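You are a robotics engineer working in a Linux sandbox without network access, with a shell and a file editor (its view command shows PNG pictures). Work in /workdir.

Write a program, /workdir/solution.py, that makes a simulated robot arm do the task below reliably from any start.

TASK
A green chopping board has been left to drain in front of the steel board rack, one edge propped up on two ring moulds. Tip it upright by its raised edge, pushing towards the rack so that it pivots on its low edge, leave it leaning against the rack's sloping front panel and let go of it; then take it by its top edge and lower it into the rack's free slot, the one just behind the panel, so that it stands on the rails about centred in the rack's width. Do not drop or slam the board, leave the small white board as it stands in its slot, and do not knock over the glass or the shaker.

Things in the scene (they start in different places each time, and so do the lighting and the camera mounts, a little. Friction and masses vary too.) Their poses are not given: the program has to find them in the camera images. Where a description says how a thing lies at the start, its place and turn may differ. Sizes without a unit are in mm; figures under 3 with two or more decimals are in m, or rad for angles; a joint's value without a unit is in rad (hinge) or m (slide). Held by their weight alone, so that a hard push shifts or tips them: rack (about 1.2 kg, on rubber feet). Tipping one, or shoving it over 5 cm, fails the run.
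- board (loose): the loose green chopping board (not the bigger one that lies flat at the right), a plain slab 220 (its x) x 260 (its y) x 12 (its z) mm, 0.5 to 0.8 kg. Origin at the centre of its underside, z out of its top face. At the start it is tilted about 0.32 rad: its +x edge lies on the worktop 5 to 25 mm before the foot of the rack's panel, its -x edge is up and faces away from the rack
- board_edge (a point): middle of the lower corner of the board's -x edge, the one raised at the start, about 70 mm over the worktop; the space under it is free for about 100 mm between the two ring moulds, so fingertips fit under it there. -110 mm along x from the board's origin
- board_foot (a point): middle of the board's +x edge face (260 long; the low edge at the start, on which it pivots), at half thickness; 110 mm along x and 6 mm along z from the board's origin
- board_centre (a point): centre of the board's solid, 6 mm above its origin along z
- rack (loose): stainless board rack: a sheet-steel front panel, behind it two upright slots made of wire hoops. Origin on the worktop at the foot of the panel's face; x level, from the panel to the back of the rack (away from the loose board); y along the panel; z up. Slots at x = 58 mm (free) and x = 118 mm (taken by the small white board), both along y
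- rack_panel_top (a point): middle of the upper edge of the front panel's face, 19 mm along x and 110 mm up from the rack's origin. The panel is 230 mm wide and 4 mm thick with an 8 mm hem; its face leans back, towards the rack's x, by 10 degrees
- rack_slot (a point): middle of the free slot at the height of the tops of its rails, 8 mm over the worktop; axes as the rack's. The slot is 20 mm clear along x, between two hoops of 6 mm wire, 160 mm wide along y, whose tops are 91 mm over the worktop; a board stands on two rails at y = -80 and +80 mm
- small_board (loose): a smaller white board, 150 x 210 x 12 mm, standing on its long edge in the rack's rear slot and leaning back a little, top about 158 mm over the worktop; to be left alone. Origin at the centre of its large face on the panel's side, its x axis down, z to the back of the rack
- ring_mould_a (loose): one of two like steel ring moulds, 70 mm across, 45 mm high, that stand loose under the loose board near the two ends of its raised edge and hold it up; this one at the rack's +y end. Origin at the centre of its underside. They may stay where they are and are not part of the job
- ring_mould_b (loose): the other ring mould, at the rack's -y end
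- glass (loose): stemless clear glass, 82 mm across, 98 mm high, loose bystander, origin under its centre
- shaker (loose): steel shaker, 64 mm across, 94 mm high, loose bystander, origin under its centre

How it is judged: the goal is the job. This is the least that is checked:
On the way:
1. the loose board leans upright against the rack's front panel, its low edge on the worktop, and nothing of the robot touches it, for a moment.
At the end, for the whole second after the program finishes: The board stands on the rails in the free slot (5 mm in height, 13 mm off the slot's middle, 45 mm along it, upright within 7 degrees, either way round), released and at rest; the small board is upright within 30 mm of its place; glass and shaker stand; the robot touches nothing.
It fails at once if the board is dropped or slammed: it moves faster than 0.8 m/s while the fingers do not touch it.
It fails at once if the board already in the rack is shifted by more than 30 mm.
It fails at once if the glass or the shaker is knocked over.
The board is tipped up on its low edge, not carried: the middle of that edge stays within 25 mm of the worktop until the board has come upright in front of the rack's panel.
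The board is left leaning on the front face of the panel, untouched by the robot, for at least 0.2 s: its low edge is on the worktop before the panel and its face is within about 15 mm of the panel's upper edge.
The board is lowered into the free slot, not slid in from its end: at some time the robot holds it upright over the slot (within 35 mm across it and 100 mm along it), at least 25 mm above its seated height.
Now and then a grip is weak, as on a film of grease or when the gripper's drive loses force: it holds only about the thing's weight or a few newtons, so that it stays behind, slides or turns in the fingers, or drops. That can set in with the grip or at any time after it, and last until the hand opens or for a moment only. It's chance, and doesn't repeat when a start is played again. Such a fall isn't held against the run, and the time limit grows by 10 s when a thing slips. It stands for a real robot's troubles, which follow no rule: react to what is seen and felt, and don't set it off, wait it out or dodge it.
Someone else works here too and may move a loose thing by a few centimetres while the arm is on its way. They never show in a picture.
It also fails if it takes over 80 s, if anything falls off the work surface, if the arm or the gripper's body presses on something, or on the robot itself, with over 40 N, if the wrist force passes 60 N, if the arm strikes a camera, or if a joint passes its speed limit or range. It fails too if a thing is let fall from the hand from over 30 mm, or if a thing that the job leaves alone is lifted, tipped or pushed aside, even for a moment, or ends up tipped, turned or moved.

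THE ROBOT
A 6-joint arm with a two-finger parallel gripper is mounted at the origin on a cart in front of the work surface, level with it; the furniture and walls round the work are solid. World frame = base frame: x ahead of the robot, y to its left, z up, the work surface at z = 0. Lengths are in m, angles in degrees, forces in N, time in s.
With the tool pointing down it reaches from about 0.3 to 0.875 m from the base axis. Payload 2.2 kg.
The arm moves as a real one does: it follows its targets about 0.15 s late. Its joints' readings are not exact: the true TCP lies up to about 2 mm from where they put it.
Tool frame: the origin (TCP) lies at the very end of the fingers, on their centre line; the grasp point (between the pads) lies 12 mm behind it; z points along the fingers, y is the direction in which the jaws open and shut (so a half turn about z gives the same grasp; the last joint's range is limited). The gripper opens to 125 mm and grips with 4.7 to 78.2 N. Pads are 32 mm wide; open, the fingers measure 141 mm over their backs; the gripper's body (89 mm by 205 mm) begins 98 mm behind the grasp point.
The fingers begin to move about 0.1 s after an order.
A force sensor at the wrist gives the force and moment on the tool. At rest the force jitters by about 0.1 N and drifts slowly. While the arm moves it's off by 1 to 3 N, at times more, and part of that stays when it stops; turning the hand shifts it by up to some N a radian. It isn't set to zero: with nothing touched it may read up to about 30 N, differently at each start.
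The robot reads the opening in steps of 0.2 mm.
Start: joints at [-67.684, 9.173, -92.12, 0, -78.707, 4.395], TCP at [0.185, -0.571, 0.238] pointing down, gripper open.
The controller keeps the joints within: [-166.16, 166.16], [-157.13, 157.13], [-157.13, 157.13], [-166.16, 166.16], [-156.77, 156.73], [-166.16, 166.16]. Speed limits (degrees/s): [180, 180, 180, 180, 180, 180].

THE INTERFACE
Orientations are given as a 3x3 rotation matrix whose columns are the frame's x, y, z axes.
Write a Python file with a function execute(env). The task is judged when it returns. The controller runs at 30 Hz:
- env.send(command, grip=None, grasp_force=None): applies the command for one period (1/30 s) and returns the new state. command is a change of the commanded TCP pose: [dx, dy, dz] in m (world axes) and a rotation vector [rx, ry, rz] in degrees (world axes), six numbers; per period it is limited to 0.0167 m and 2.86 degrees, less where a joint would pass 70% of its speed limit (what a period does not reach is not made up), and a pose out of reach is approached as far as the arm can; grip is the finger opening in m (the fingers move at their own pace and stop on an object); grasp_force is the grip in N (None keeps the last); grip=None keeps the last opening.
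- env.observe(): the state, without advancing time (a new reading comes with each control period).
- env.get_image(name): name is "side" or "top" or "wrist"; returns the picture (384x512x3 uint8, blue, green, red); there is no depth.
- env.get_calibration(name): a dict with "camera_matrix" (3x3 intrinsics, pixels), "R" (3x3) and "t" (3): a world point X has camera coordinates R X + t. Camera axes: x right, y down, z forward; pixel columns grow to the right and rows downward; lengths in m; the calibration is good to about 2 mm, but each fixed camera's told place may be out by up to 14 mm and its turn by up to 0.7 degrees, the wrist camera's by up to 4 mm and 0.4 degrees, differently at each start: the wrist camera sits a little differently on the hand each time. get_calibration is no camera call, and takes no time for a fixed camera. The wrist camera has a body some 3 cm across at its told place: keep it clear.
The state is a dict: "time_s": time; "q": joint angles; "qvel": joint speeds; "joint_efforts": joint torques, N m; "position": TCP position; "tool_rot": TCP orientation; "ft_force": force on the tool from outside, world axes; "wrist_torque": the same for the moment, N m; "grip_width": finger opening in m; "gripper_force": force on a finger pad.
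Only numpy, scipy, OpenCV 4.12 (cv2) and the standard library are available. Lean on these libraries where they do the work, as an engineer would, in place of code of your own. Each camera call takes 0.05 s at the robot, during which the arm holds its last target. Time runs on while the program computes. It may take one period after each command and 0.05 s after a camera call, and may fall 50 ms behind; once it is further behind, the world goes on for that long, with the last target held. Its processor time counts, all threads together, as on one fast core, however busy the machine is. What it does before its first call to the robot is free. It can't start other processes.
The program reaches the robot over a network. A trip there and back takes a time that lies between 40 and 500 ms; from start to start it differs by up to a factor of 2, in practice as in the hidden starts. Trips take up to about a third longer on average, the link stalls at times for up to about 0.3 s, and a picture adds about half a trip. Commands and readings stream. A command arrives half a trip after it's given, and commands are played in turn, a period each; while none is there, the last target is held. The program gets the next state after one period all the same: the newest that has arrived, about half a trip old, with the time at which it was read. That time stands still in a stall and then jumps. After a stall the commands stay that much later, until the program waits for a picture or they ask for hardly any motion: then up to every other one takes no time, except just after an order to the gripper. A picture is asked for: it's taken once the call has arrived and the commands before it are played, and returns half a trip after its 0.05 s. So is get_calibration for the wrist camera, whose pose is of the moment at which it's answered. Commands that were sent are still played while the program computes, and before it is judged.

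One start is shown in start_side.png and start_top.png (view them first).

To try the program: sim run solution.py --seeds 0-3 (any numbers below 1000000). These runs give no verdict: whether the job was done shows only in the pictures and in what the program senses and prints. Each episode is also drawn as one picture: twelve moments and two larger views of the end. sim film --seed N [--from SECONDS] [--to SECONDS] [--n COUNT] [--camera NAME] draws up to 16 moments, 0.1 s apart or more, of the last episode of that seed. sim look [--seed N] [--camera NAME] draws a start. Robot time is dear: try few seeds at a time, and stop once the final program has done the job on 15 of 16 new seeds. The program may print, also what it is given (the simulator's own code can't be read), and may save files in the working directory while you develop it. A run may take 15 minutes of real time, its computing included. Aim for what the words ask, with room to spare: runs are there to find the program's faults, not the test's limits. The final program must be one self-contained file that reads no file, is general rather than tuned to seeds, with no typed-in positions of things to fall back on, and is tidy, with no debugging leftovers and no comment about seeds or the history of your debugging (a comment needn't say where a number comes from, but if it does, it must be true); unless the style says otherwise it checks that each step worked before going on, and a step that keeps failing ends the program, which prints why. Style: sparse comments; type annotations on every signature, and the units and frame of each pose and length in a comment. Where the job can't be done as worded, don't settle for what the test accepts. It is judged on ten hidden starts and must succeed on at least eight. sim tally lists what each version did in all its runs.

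View /workdir/start_side.png

View /workdir/start_top.png

```bash
cd /workdir; ls -la; sim --help; sim run --help; sim look --help; sim film --help; nproc; python3 -V; python3 -c "import matplotlib"
```

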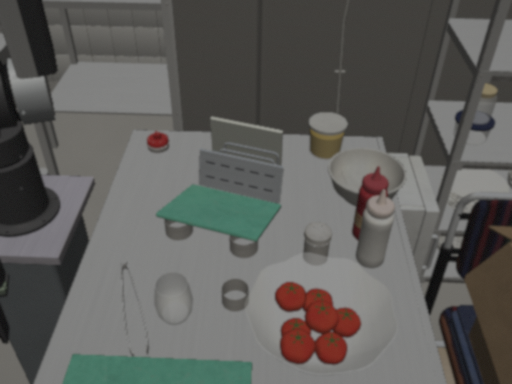

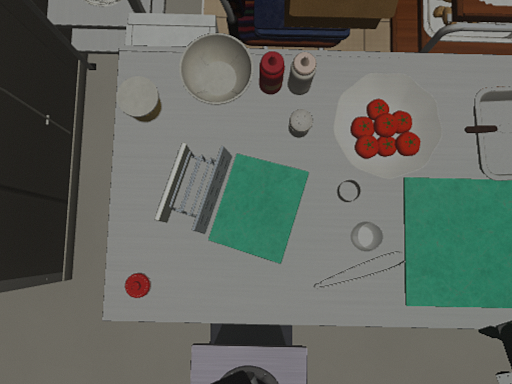

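```text
total 484
drwxr-xr-x  3 agent agent   4096 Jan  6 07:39 .
drwxr-xr-x 23 root  root    4096 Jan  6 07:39 ..
drwxr-xr-x  2 agent agent   4096 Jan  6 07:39 pics
-rw-r--r--  1 agent agent 217173 Jan  1  1970 start_side.png
-rw-r--r--  1 agent agent 261467 Jan  1  1970 start_top.png
usage: sim [-h] {run,look,film,tally} ...

positional arguments:
  {run,look,film,tally}

options:
  -h, --help            show this help message and exit
usage: sim run [-h] [--seeds SEEDS] [--film] program

positional arguments:
  program

options:
  -h, --help     show this help message and exit
  --seeds SEEDS
  --film
usage: sim look [-h] [--seed SEED] [--camera CAMERA]

options:
  -h, --help       show this help message and exit
  --seed SEED
  --camera CAMERA
usage: sim film [-h] [--seed SEED] [--from START] [--to STOP] [--n N]
                [--camera CAMERA]

options:
  -h, --help       show this help message and exit
  --seed SEED
  --from START
  --to STOP
  --n N
  --camera CAMERA
4
Python 3.13.15
Traceback (most recent call last):
  File "<string>", line 1, in <module>
    import matplotlib
ModuleNotFoundError: No module named 'matplotlib'
```

```bash
cd /workdir; for s in 0 1 2 3 4 5 6 7; do sim look --seed $s --camera top; sim look --seed $s --camera side; done; sim look --seed 0 --camera wrist; ls pics; sim tally
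```

```text
picture: /workdir/pics/look_1.png
picture: /workdir/pics/look_2.png
picture: /workdir/pics/look_3.png
picture: /workdir/pics/look_4.png
picture: /workdir/pics/look_5.png
picture: /workdir/pics/look_6.png
picture: /workdir/pics/look_7.png
picture: /workdir/pics/look_8.png
picture: /workdir/pics/look_9.png
picture: /workdir/pics/look_10.png
picture: /workdir/pics/look_11.png
picture: /workdir/pics/look_12.png
picture: /workdir/pics/look_13.png
picture: /workdir/pics/look_14.png
picture: /workdir/pics/look_15.png
picture: /workdir/pics/look_16.png
picture: /workdir/pics/look_17.png
look_1.png
look_10.png
look_11.png
look_12.png
look_13.png
look_14.png
look_15.png
look_16.png
look_17.png
look_2.png
look_3.png
look_4.png
look_5.png
look_6.png
look_7.png
look_8.png
look_9.png
no runs yet
```

```bash
cd /workdir; python3 -c "
import cv2,numpy as np
im=[cv2.imread(f'pics/look_{i}.png') for i in range(1,18)]
print(im[0].shape)
for n,o in(('tops',0),('sides',1)):
  a=im[o:16:2]+[im[16]]
  cv2.imwrite(f'/tmp/{n}.png',np.vstack([np.hstack(a[i*3:i*3+3]) for i in range(3)]))
"
```

View /tmp/tops.png

View /tmp/sides.png

```text
(384, 512, 3)
```

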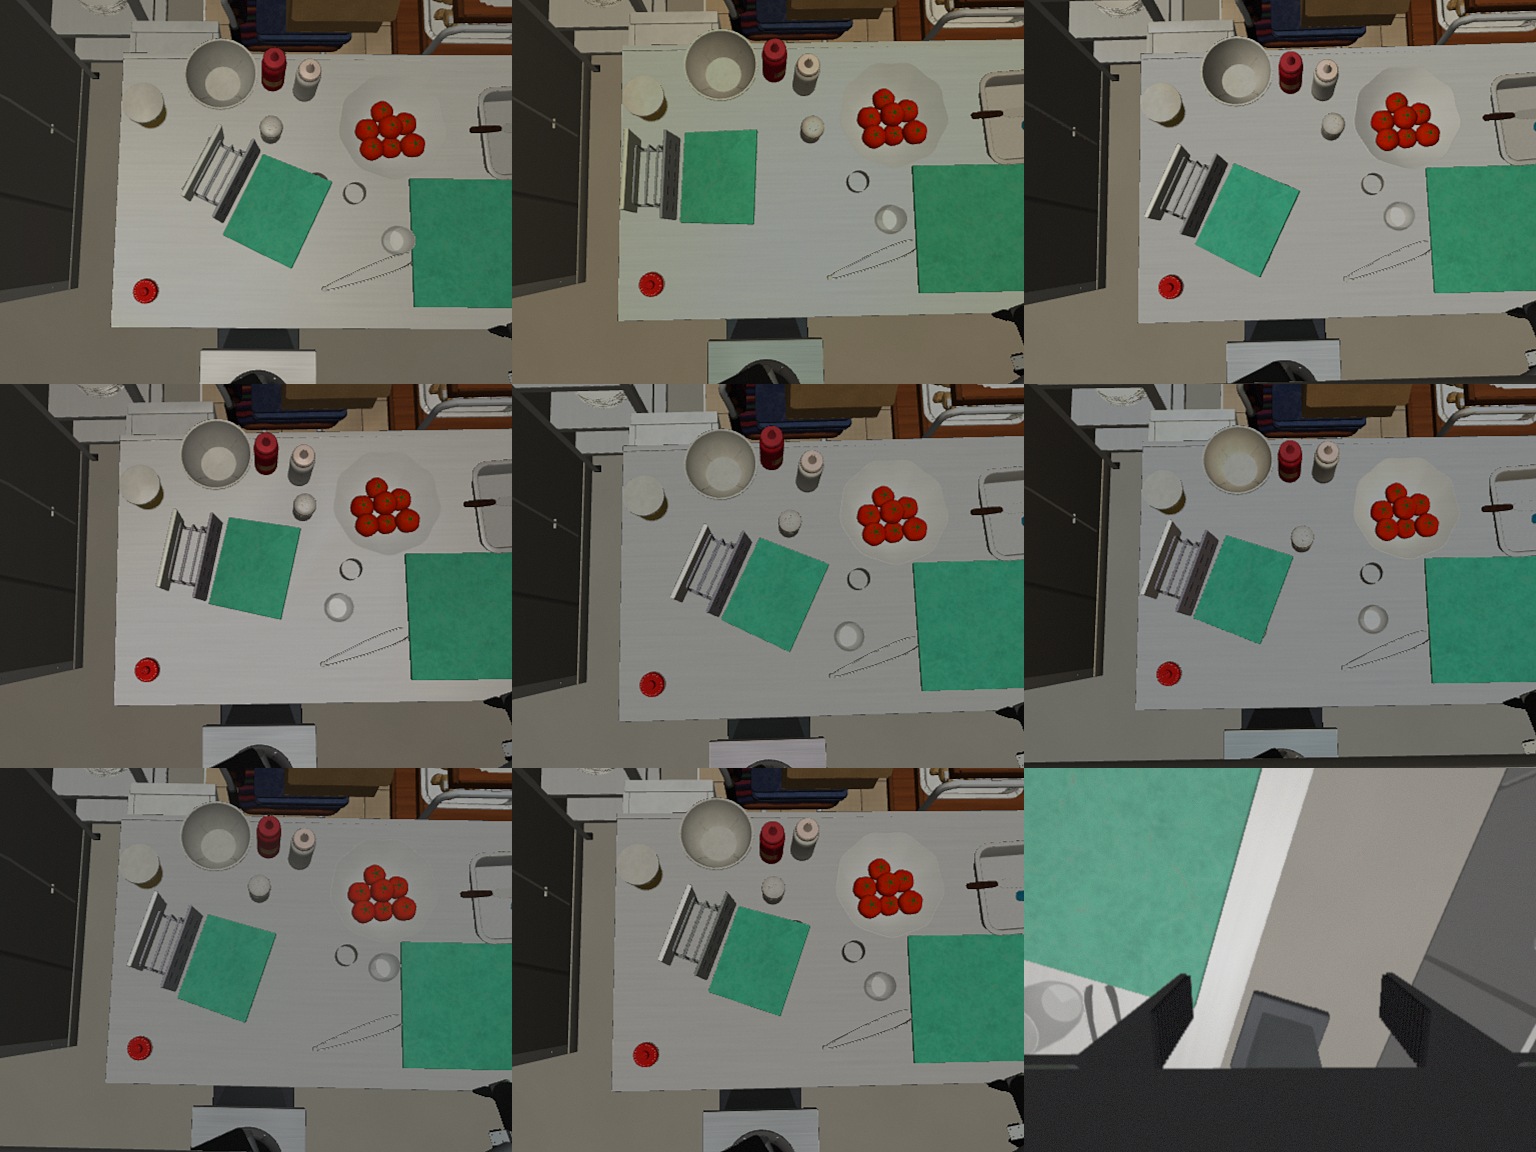

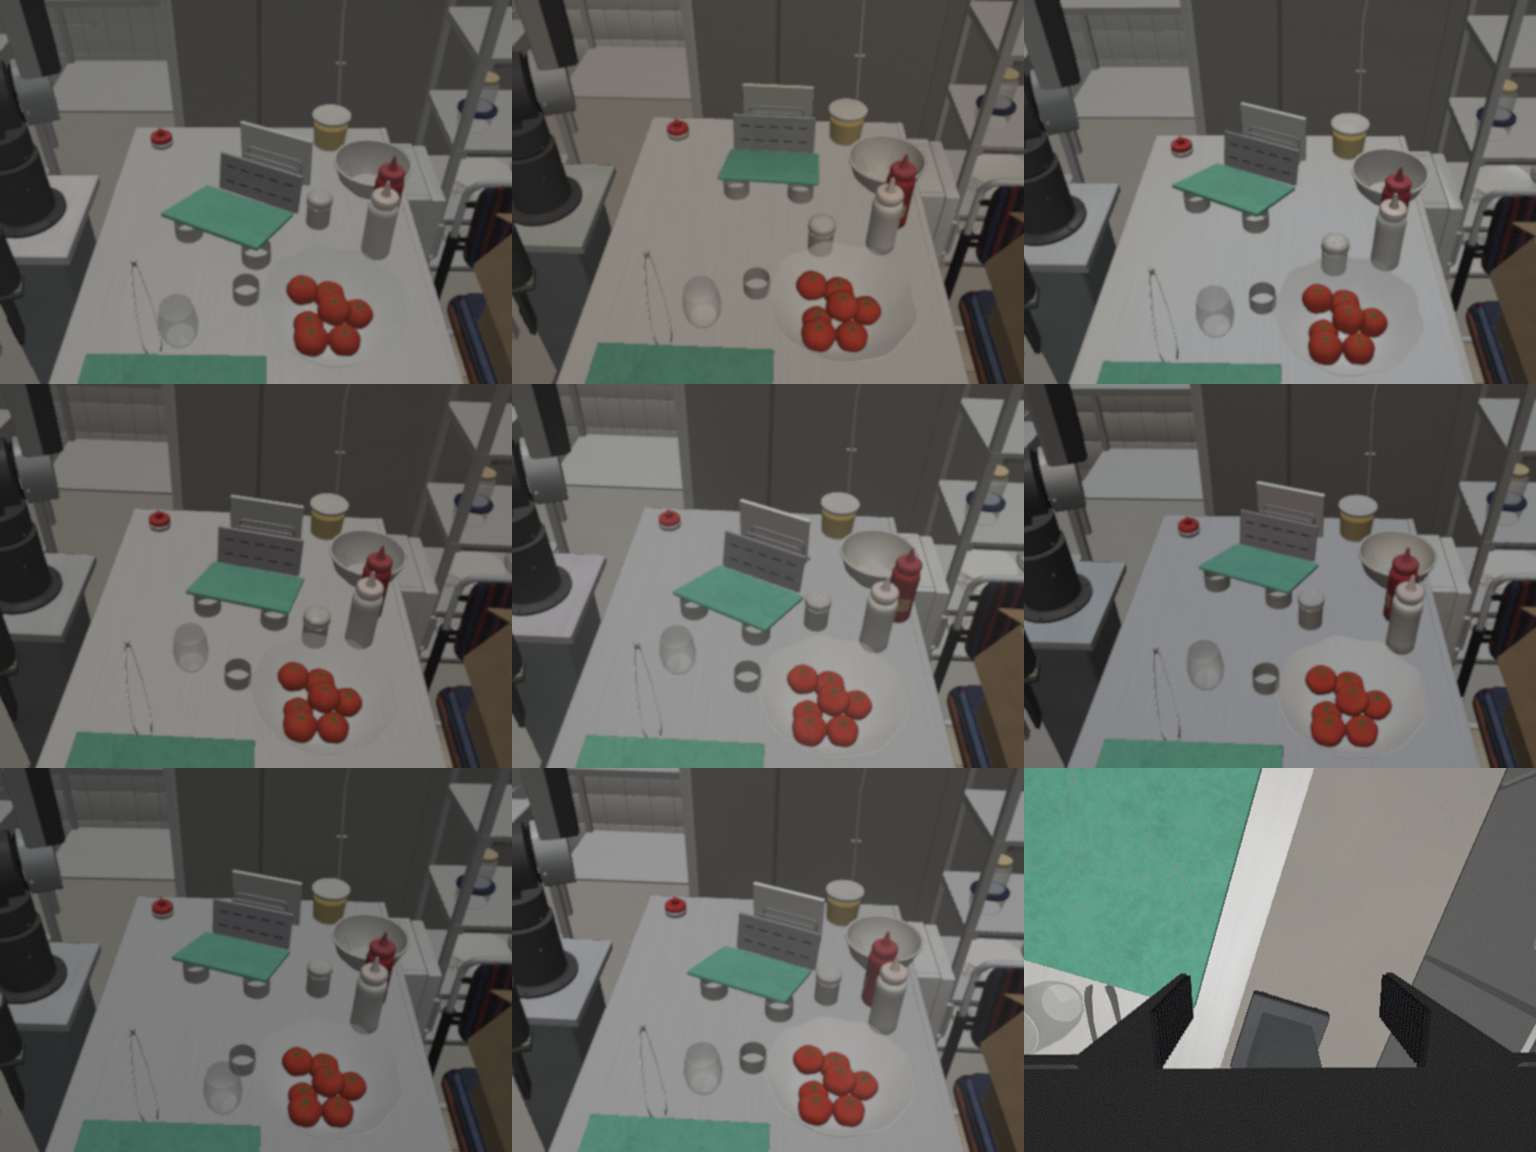

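```bash
mkdir -p /workdir/dev/data; cd /workdir; cat > dev/survey.py <<'E'
import numpy as np, pickle, cv2
from scipy.spatial.transform import Rotation as Ro
np.set_printoptions(precision=4,suppress=True)
def execute(env):
    s=env.observe(); print(s)
    P=np.array(s['position']); R=np.array(s['tool_rot']); D=[]
    def snap(n):
        im=env.get_image(n); c=env.get_calibration(n); s=env.observe()
        D.append((n,im,c,s)); 
        C=-np.array(c['R']).T@c['t']
        print(n,s['time_s'],'C',C,'q',s['q'],'F',s['ft_force'],s['wrist_torque'])
        if len(D)<4: print(c)
        if n=='wrist': T=np.array(s['tool_rot']); print(' in tool',T.T@(C-s['position']),(T.T@np.array(c['R']).T).ravel())
    def go(p,r,T,g=None):
        nonlocal P,R
        n=int(T*30); dp=np.array(p)-P; dr=Ro.from_matrix(r@R.T).as_rotvec(degrees=True)
        u=np.linspace(0,1,n+1); u=np.diff(u*u*(3-2*u))
        for k in u: s=env.send(np.r_[dp*k,dr*k],grip=g)
        for i in range(20): s=env.send(np.zeros(6))
        P=np.array(p);R=r
        print('err',s['position']-P,Ro.from_matrix(s['tool_rot']@R.T).as_rotvec(degrees=True))
    def ori(yaw,pitch,sg):
        a=np.radians(yaw);b=np.radians(pitch);f=np.array([np.cos(a),np.sin(a),0]);up=np.array([0,0,1.])
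        z=f*np.cos(b)-up*np.sin(b); y=sg*(f*np.sin(b)+up*np.cos(b))
        return np.c_[np.cross(y,z),y,z]
    for n in('top','side','wrist'):snap(n)
    sg=1 if R[0,1]>0 else -1
    go([.4,-.35,.36],Ro.from_euler('z',25,degrees=True).as_matrix()@R,1.5)
    go([.55,0,.33],ori(65,90,sg),2.5); snap('wrist')
    go([.6,.12,.3],ori(65,90,sg),1.5); snap('wrist');snap('side');snap('top')
    go([.6,.12,.22],ori(65,90,sg),1.5,.012); snap('wrist')
    go([.52,-.05,.2],ori(65,60,sg),2,.125); snap('wrist');snap('side');snap('top')
    go([.55,0,.3],ori(65,60,sg),1.5); snap('wrist')
    pickle.dump(D,open('dev/data/survey.pkl','wb'))
E
sim run dev/survey.py --seeds 4; python3 -c "
import pickle,cv2,numpy as np
D=pickle.load(open('dev/data/survey.pkl','rb'));a=[d[1] for d in D[3:]]
cv2.imwrite('/tmp/a.png',np.vstack([np.hstack(a[i*3:i*3+3]) for i in range(3)]))"
```

View /tmp/a.png

```text
seed 4: ran (18.66 s)
  peaks (forces smoothed over 0.04 s; joint_speed as a share of its limit): {'wrist_N': 2.7, 'joint_speed': 0.22}
  printed:
    {'time_s': 0.0, 'q': array([-67.6807,   9.1753, -92.7098,   0.139 , -78.7141,   4.3944]), 'qvel': array([-0.0151,  0.0602, -0.0439, -0.0561, -0.13  ,  0.0158]), 'joint_efforts': array([  0.0126, -44.1219,  30.1718,  -1.813 ,  -0.1292,  -0.0102]), 'position': array([ 0.1836, -0.5657,  0.2329]), 'tool_rot': array([[ 0.3073, -0.9516, -0.0018],
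           [-0.9516, -0.3073,  0.0106],
           [-0.0106, -0.0016, -0.9999]]), 'ft_force': array([-8.5462, -0.7015, -2.5927]), 'wrist_torque': array([-0.0388,  0.2327,  0.0796]), 'gripper_force': 0.0, 'grip_width': 0.12509499999999998}
    top 0.15 C [ 0.4218 -0.0098  1.379 ] q [-67.6798   9.1752 -92.7081   0.1357 -78.7149   4.3934] F [-8.4381 -0.803  -2.4599] [-0.0511  0.242   0.0712]
    {'camera_matrix': array([[487.7223,   0.    , 259.8914],
           [  0.    , 487.7223, 182.7924],
           [  0.    ,   0.    ,   1.    ]]), 'R': array([[-0.0374, -0.9993,  0.0021],
           [-0.9894,  0.0368, -0.1407],
           [ 0.1405, -0.0073, -0.99  ]]), 't': array([0.0031, 0.6117, 1.3059])}
    side 0.325 C [ 0.6353 -1.0249  0.9552] q [-67.6817   9.1733 -92.7082   0.1364 -78.7128   4.3942] F [-8.7064 -0.6772 -2.6903] [-0.0534  0.2388  0.0801]
    {'camera_matrix': array([[532.4506,   0.    , 249.101 ],
           [  0.    , 532.4506, 193.119 ],
           [  0.    ,   0.    ,   1.    ]]), 'R': array([[ 0.9987,  0.0487,  0.0129],
           [ 0.0416, -0.6517, -0.7573],
           [-0.0285,  0.7569, -0.6529]]), 't': array([-0.5969,  0.029 ,  1.4175])}
    wrist 0.5917 C [ 0.2104 -0.633   0.4385] q [-67.6841   9.175  -92.7115   0.1386 -78.7153   4.3946] F [-8.8174 -0.5439 -2.7294] [-0.0309  0.2403  0.0519]
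    {'camera_matrix': array([[320.8832,   0.    , 253.4628],
           [  0.    , 320.8832, 187.7614],
           [  0.    ,   0.    ,   1.    ]]), 'R': array([[-0.9519, -0.3065, -0.001 ],
           [-0.2986,  0.9266,  0.2286],
           [-0.0692,  0.2179, -0.9735]]), 't': array([0.0067, 0.5491, 0.5793])}
     in tool [ 0.0701 -0.0053 -0.2064] [-0.0008 -0.9759 -0.2182  1.     -0.0009  0.0004 -0.0006 -0.2182  0.9759]
    err [ 0.0006 -0.0055  0.0055] [-0.4871 -0.3401 -0.0437]
    err [ 0.001  -0.0057  0.0058] [-0.3502 -0.5188 -0.0162]
    wrist 6.2333 C [ 0.615  -0.029   0.5428] q [  4.4963   0.2071 -91.3757  -0.3911 -87.9326  29.4959] F [-6.262  -2.1911 -2.6911] [-0.0212  0.1685  0.0014]
     in tool [ 0.0701 -0.0053 -0.2064] [-0.0008 -0.9759 -0.2182  1.     -0.0009  0.0003 -0.0005 -0.2182  0.9759]
    err [ 0.0011 -0.0055  0.0057] [-0.3478 -0.5219  0.0087]
    wrist 8.7083 C [0.665  0.0911 0.5127] q [ 15.4118   9.1489 -85.0642  -0.4748 -85.3822  40.4262] F [-6.25   -2.0344 -2.5375] [-0.0177  0.1597  0.0067]
     in tool [ 0.0701 -0.0053 -0.2064] [-0.0008 -0.9759 -0.2182  1.     -0.0009  0.0003 -0.0005 -0.2182  0.9759]
    side 8.875 C [ 0.6353 -1.0249  0.9552] q [ 15.4132   9.1508 -85.0633  -0.4744 -85.3819  40.4266] F [-6.2011 -2.2058 -2.7374] [-0.0236  0.1602  0.0029]
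    top 9.0583 C [ 0.4218 -0.0098  1.379 ] q [ 15.4134   9.1511 -85.0638  -0.4731 -85.3821  40.4254] F [-6.2584 -1.9825 -2.6044] [-0.0321  0.1733  0.0027]
    err [ 0.0012 -0.0052  0.0058] [-0.3354 -0.533   0.0272]
    wrist 11.525 C [0.6651 0.0912 0.4327] q [ 15.4146  10.7937 -91.7261  -0.4762 -77.0759  40.4945] F [-6.3485 -1.9795 -2.5562] [-0.0232  0.1714  0.0049]
     in tool [ 0.0701 -0.0053 -0.2063] [-0.0008 -0.9759 -0.2183  1.     -0.0009  0.0004 -0.0006 -0.2183  0.9759]
    err [ 0.0012 -0.0048  0.0057] [-0.3237 -0.4635 -0.2277]
    wrist 14.4833 C [ 0.5409 -0.1733  0.3877] q [ -23.715    -2.5364 -110.3044   31.3128  -73.4334   -8.0444] F [-6.3    -2.5002 -4.4623] [-0.8173  0.5238  0.0843]
     in tool [ 0.0701 -0.0053 -0.2064] [-0.0008 -0.9759 -0.2182  1.     -0.0009  0.0003 -0.0005 -0.2182  0.9759]
    side 14.6583 C [ 0.6353 -1.0249  0.9552] q [ -23.7219   -2.5373 -110.3041   31.3141  -73.4375   -8.0449] F [-6.3978 -2.5549 -4.3958] [-0.8238  0.5269  0.0959]
    top 14.8417 C [ 0.4218 -0.0098  1.379 ] q [ -23.7245   -2.5363 -110.3032   31.319   -73.4382   -8.0442] F [-6.3392 -2.49   -4.2564] [-0.8141  0.5272  0.0832]
    err [ 0.001  -0.0053  0.0054] [-0.3069 -0.4281 -0.2955]
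    wrist 17.3167 C [ 0.5709 -0.1234  0.4877] q [ -16.9911   -5.646  -102.4431   30.0358  -79.5196    3.5336] F [-6.6637 -2.5646 -4.3238] [-0.8273  0.5267  0.0902]
     in tool [ 0.0701 -0.0053 -0.2063] [-0.0008 -0.9759 -0.2183  1.     -0.0009  0.0003 -0.0005 -0.2183  0.9759]
seed 4 drawn, picture: /workdir/pics/film_1_4.png
1 run
```

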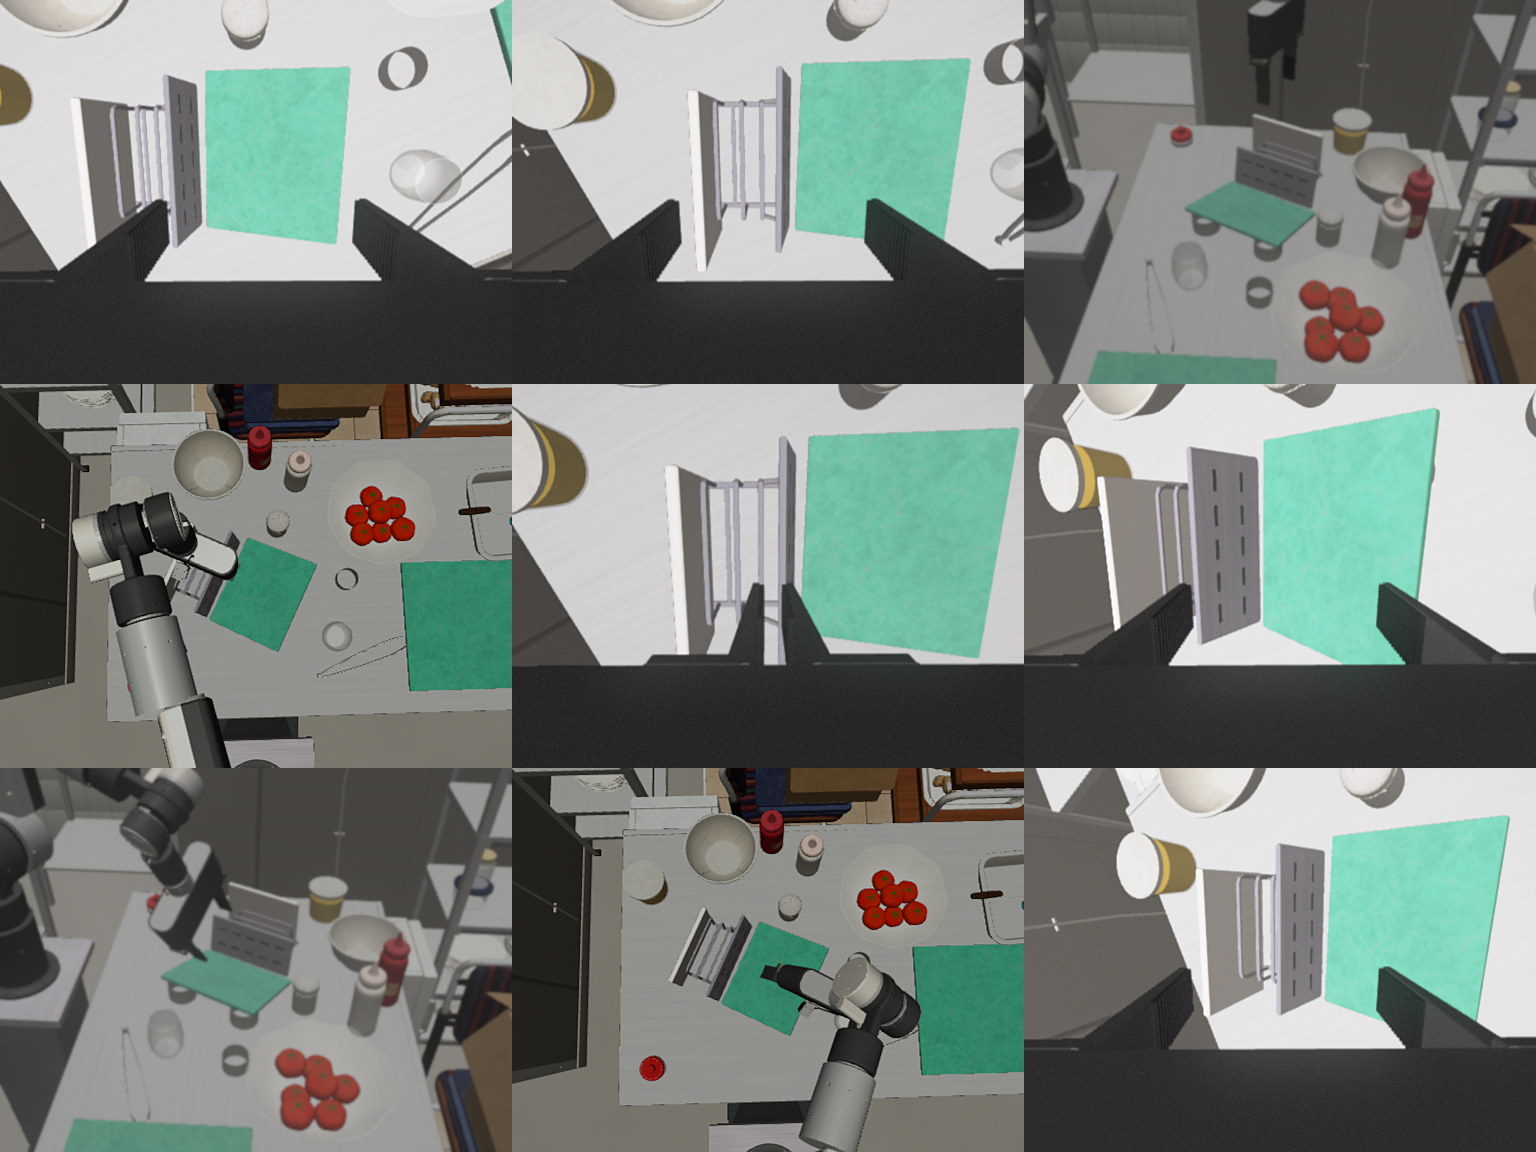

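```bash
cd /workdir; python3 -c "
import pickle,cv2,numpy as np
D=pickle.load(open('dev/data/survey.pkl','rb'))
z=lambda i,x,y:cv2.resize(D[i][1][y:y+240,x:x+160],None,fx=3.2,fy=3.2,interpolation=cv2.INTER_CUBIC)
cv2.imwrite('/tmp/a.png',np.vstack([np.hstack([z(3,60,50),z(4,160,50),z(7,150,40)]),np.hstack([z(8,100,40),z(11,160,40),z(0,140,70)])]))"
```

View /tmp/a.png

View /workdir/pics/film_1_4.png

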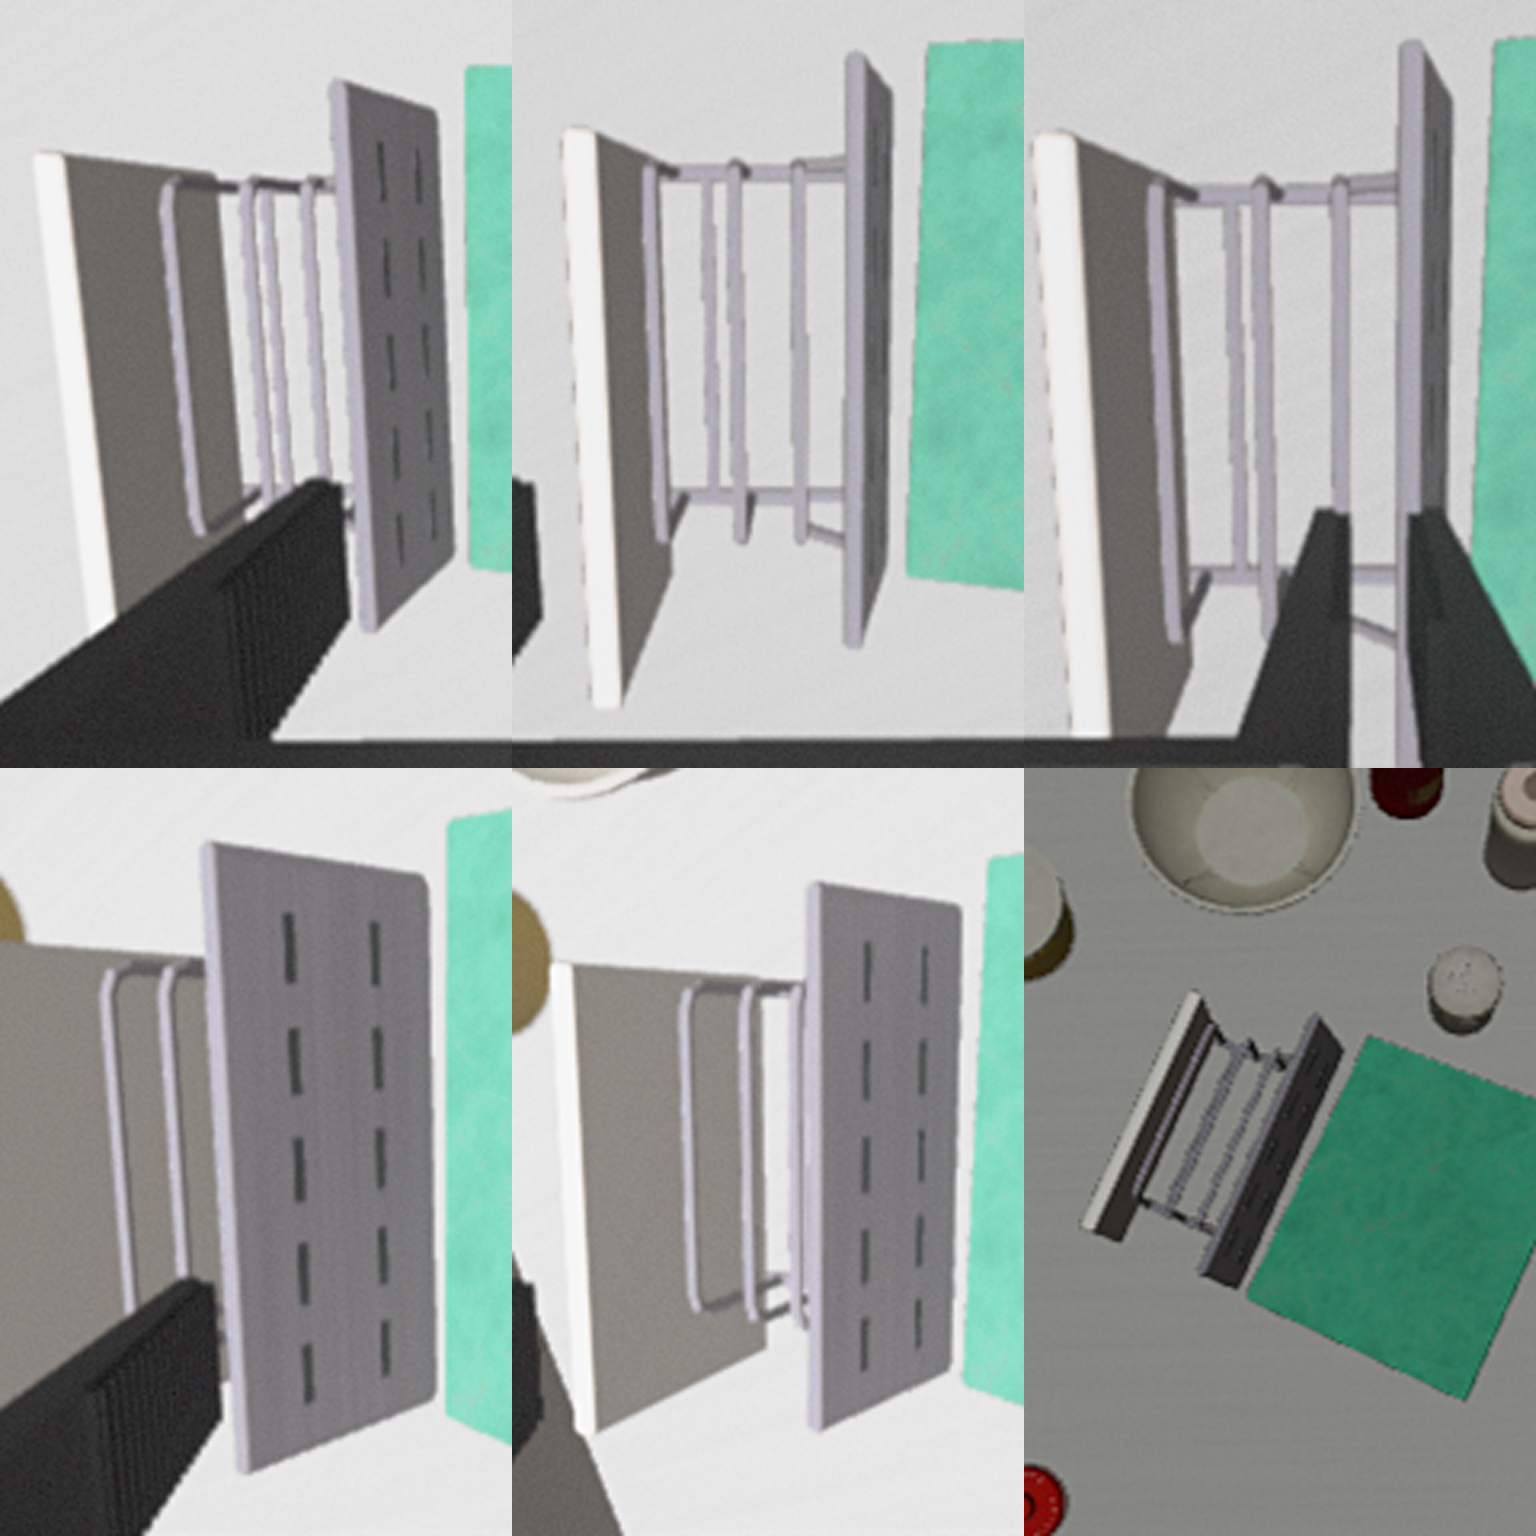

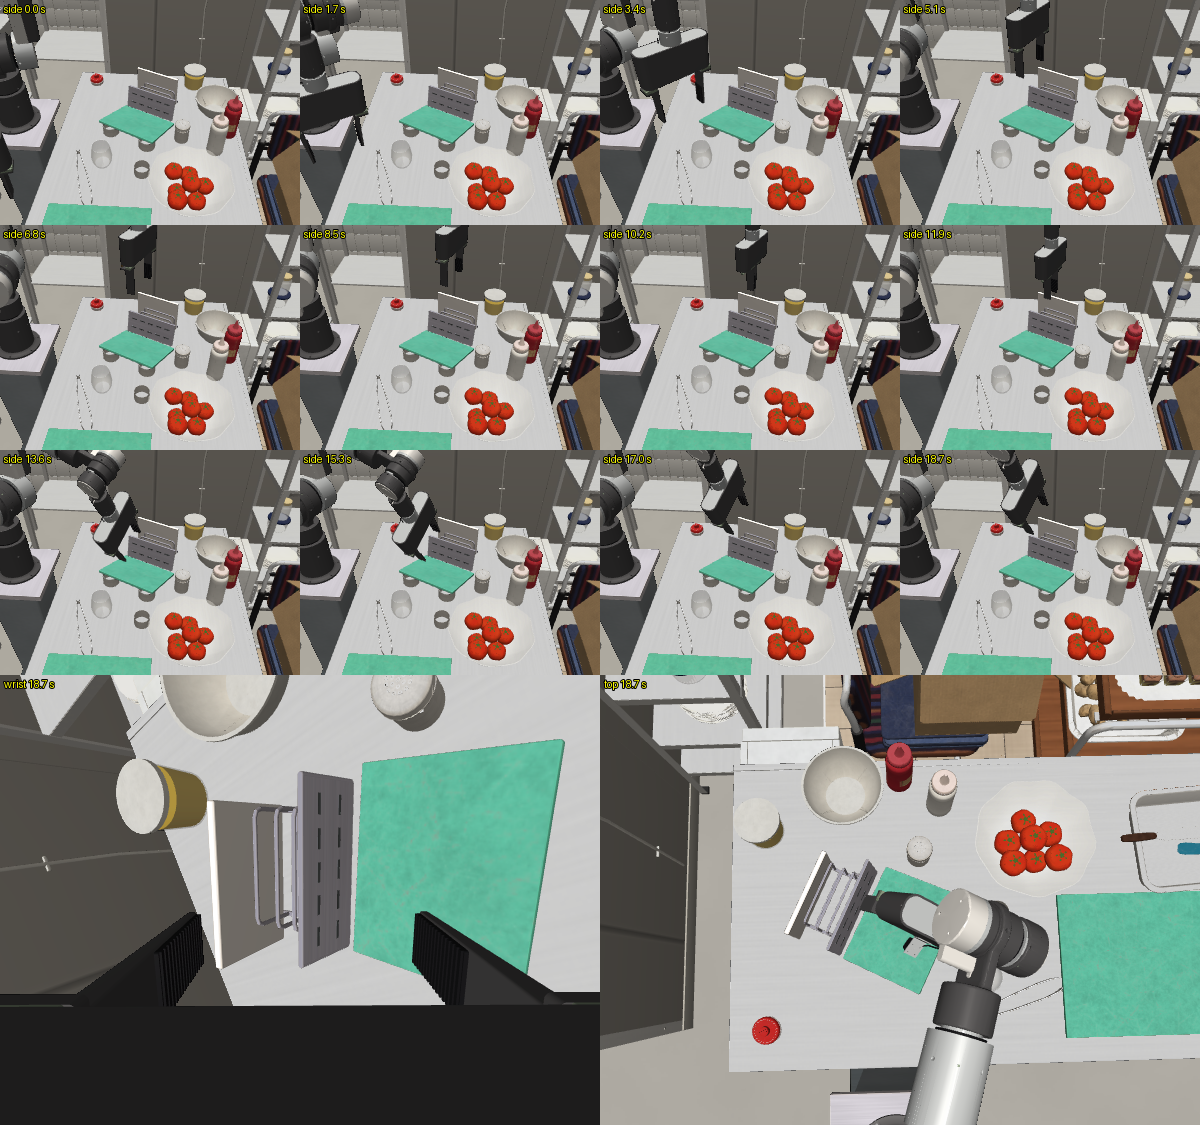

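```bash
cd /workdir; cat > dev/t1.py <<'E'
import pickle,cv2,numpy as np
from scipy.optimize import least_squares
from scipy.spatial.transform import Rotation as Ro
np.set_printoptions(precision=4,suppress=True,linewidth=150)
D=pickle.load(open('dev/data/survey.pkl','rb'))
def proj(c,X):
    Y=(X@np.array(c['R']).T+c['t'])@np.array(c['camera_matrix']).T; return Y[...,:2]/Y[...,2:]
BOX=np.array([[x,y,z] for x in(-.11,.11) for y in(-.13,.13) for z in(-.006,.006)])
def outline(im):
    f=im.astype(np.float32); g=f[...,1]-f[...,2]
    core=(g>0.12*(f[...,1]+f[...,2]))&(g>12)
    m=(g>0.5*cv2.dilate(g,np.ones((5,5))))&(cv2.dilate(core.astype(np.uint8),np.ones((3,3)))>0)
    cs,_=cv2.findContours(cv2.resize(m.astype(np.uint8),None,fx=3,fy=3,interpolation=cv2.INTER_NEAREST),cv2.RETR_EXTERNAL,cv2.CHAIN_APPROX_NONE)
    return [(c[:,0]-1)/3 for c in cs if len(c)>200]
def sd(c,X,p):
    h=cv2.convexHull(proj(c,X).astype(np.float32),returnPoints=False)[:,0]; h=proj(c,X)[h]
    e=np.roll(h,-1,0)-h; n=np.c_[e[:,1],-e[:,0]]/np.linalg.norm(e,axis=1)[:,None]
    return (p@n.T-(n*h).sum(1)).max(1)
def pose(x): return Ro.from_euler('ZYX',x[3:]).apply(BOX)+x[:3]
x0=np.array([.53,-.03,.04,1.15,.32,0])
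for i in (0,1,3,4,7,8,11):
    n,im,c,s=D[i]; ctr=proj(c,x0[:3]); p=min(outline(im),key=lambda p:np.linalg.norm(p.mean(0)-ctr))[::9]
    r=least_squares(lambda x:sd(c,pose(x),p),x0,loss='soft_l1',x_scale=[.01]*3+[.1]*3)
    r=least_squares(lambda x:sd(c,pose(x),p),r.x,loss='cauchy',f_scale=.6,x_scale=[.01]*3+[.1]*3)
    print(i,n,r.x,np.median(abs(r.fun)),pose(r.x)[[4,6,0,2],2])
# triangulate hand-picked rack features from zoomed crops
def px(i,x,y):
    o={3:(60,50,0,0),4:(160,50,512,0),7:(150,40,1024,0),8:(100,40,0,768),11:(160,40,512,768)}[i]
    return np.array([(x-o[2]+.5)/3.2-.5+o[0],(y-o[3]+.5)/3.2-.5+o[1]])
F={'hemfar':{3:(338,84),4:(855,56),7:(1410,45),8:(209,847),11:(816,886)},'hemnear':{3:(369,627),4:(853,644),8:(245,1467),11:(817,1427)},
'footfar':{3:(438,112),8:(429,878),11:(962,906)},'footnear':{3:(455,556),8:(437,1400),11:(952,1368)},
'cross':{3:(265,187),4:(707,172),7:(1230,194)},'crossn':{4:(713,496),7:(1240,574)}}
for k,v in F.items():
    r=least_squares(lambda X:np.concatenate([proj(D[i][2],X)-px(i,*p) for i,p in v.items()]),[.6,.1,.05]);print(k,r.x,abs(r.fun).max())
for i in (3,7):
    n,im,c,s=D[i]
    w=s['grip_width']/2
    print(w,proj(c,np.array([[x,y,0] for x in(.016,-.016) for y in(-w,w)])@s['tool_rot'].T+s['position']))
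a=cv2.resize(D[3][1][180:300,100:420],None,fx=4.5,fy=4.5,interpolation=cv2.INTER_NEAREST);b=cv2.resize(D[7][1][180:300,100:420],None,fx=4.5,fy=4.5,interpolation=cv2.INTER_NEAREST)
cv2.imwrite('/tmp/a.png',(255*(np.vstack([a,b])/255)**.6).astype(np.uint8))
E
python3 dev/t1.py
```

View /tmp/a.png

```text
0 top [ 0.5439 -0.0223  0.0143  1.1007  0.3503  0.0004] 0.22198078718479053 [-0.0291 -0.029   0.0464  0.0465]
1 side [ 0.5419 -0.0019  0.0098  1.1181  0.3169  0.0016] 0.20748506536325806 [-0.0304 -0.03    0.0381  0.0385]
3 wrist [ 0.5519 -0.0305  0.0345  1.1119  0.3154 -0.0111] 0.24946875558288184 [-0.004  -0.0067  0.0643  0.0615]
4 wrist [ 0.5519 -0.0316  0.0347  1.1114  0.3083 -0.0095] 0.30898219750838507 [-0.0032 -0.0056  0.0636  0.0612]
7 wrist [ 0.552  -0.0314  0.0355  1.1112  0.3131 -0.0077] 0.24049118717306328 [-0.0031 -0.005   0.0646  0.0627]
8 wrist [ 0.5527 -0.0278  0.0348  1.1122  0.3208 -0.0031] 0.3124213233145312 [-0.0052 -0.006   0.0642  0.0634]
11 wrist [ 0.5519 -0.0405  0.0049  1.2438 -0.4234 -0.2688] 0.7422329878418736 [ 0.0763  0.0133 -0.0141 -0.0771]
hemfar [0.7129 0.0501 0.1071] 0.9071079053711344
hemnear [0.5008 0.1479 0.1073] 0.42718600134517715
footfar [0.7033 0.0301 0.0018] 0.34316079792500886
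footnear [0.4903 0.1281 0.0019] 0.6634597858651716
cross [0.708  0.1259 0.0037] 0.25784389899570215
crossn [ 0.5604  0.1962 -0.0074] 0.1034432482975376
0.06254749999999999 [[167.1854 199.5277]
 [355.462  199.3651]
 [169.9576 244.6697]
 [352.2627 244.5039]]
0.0060085 [[252.2381 199.48  ]
 [270.3259 199.4643]
 [252.3121 244.6228]
 [269.8262 244.6066]]
```

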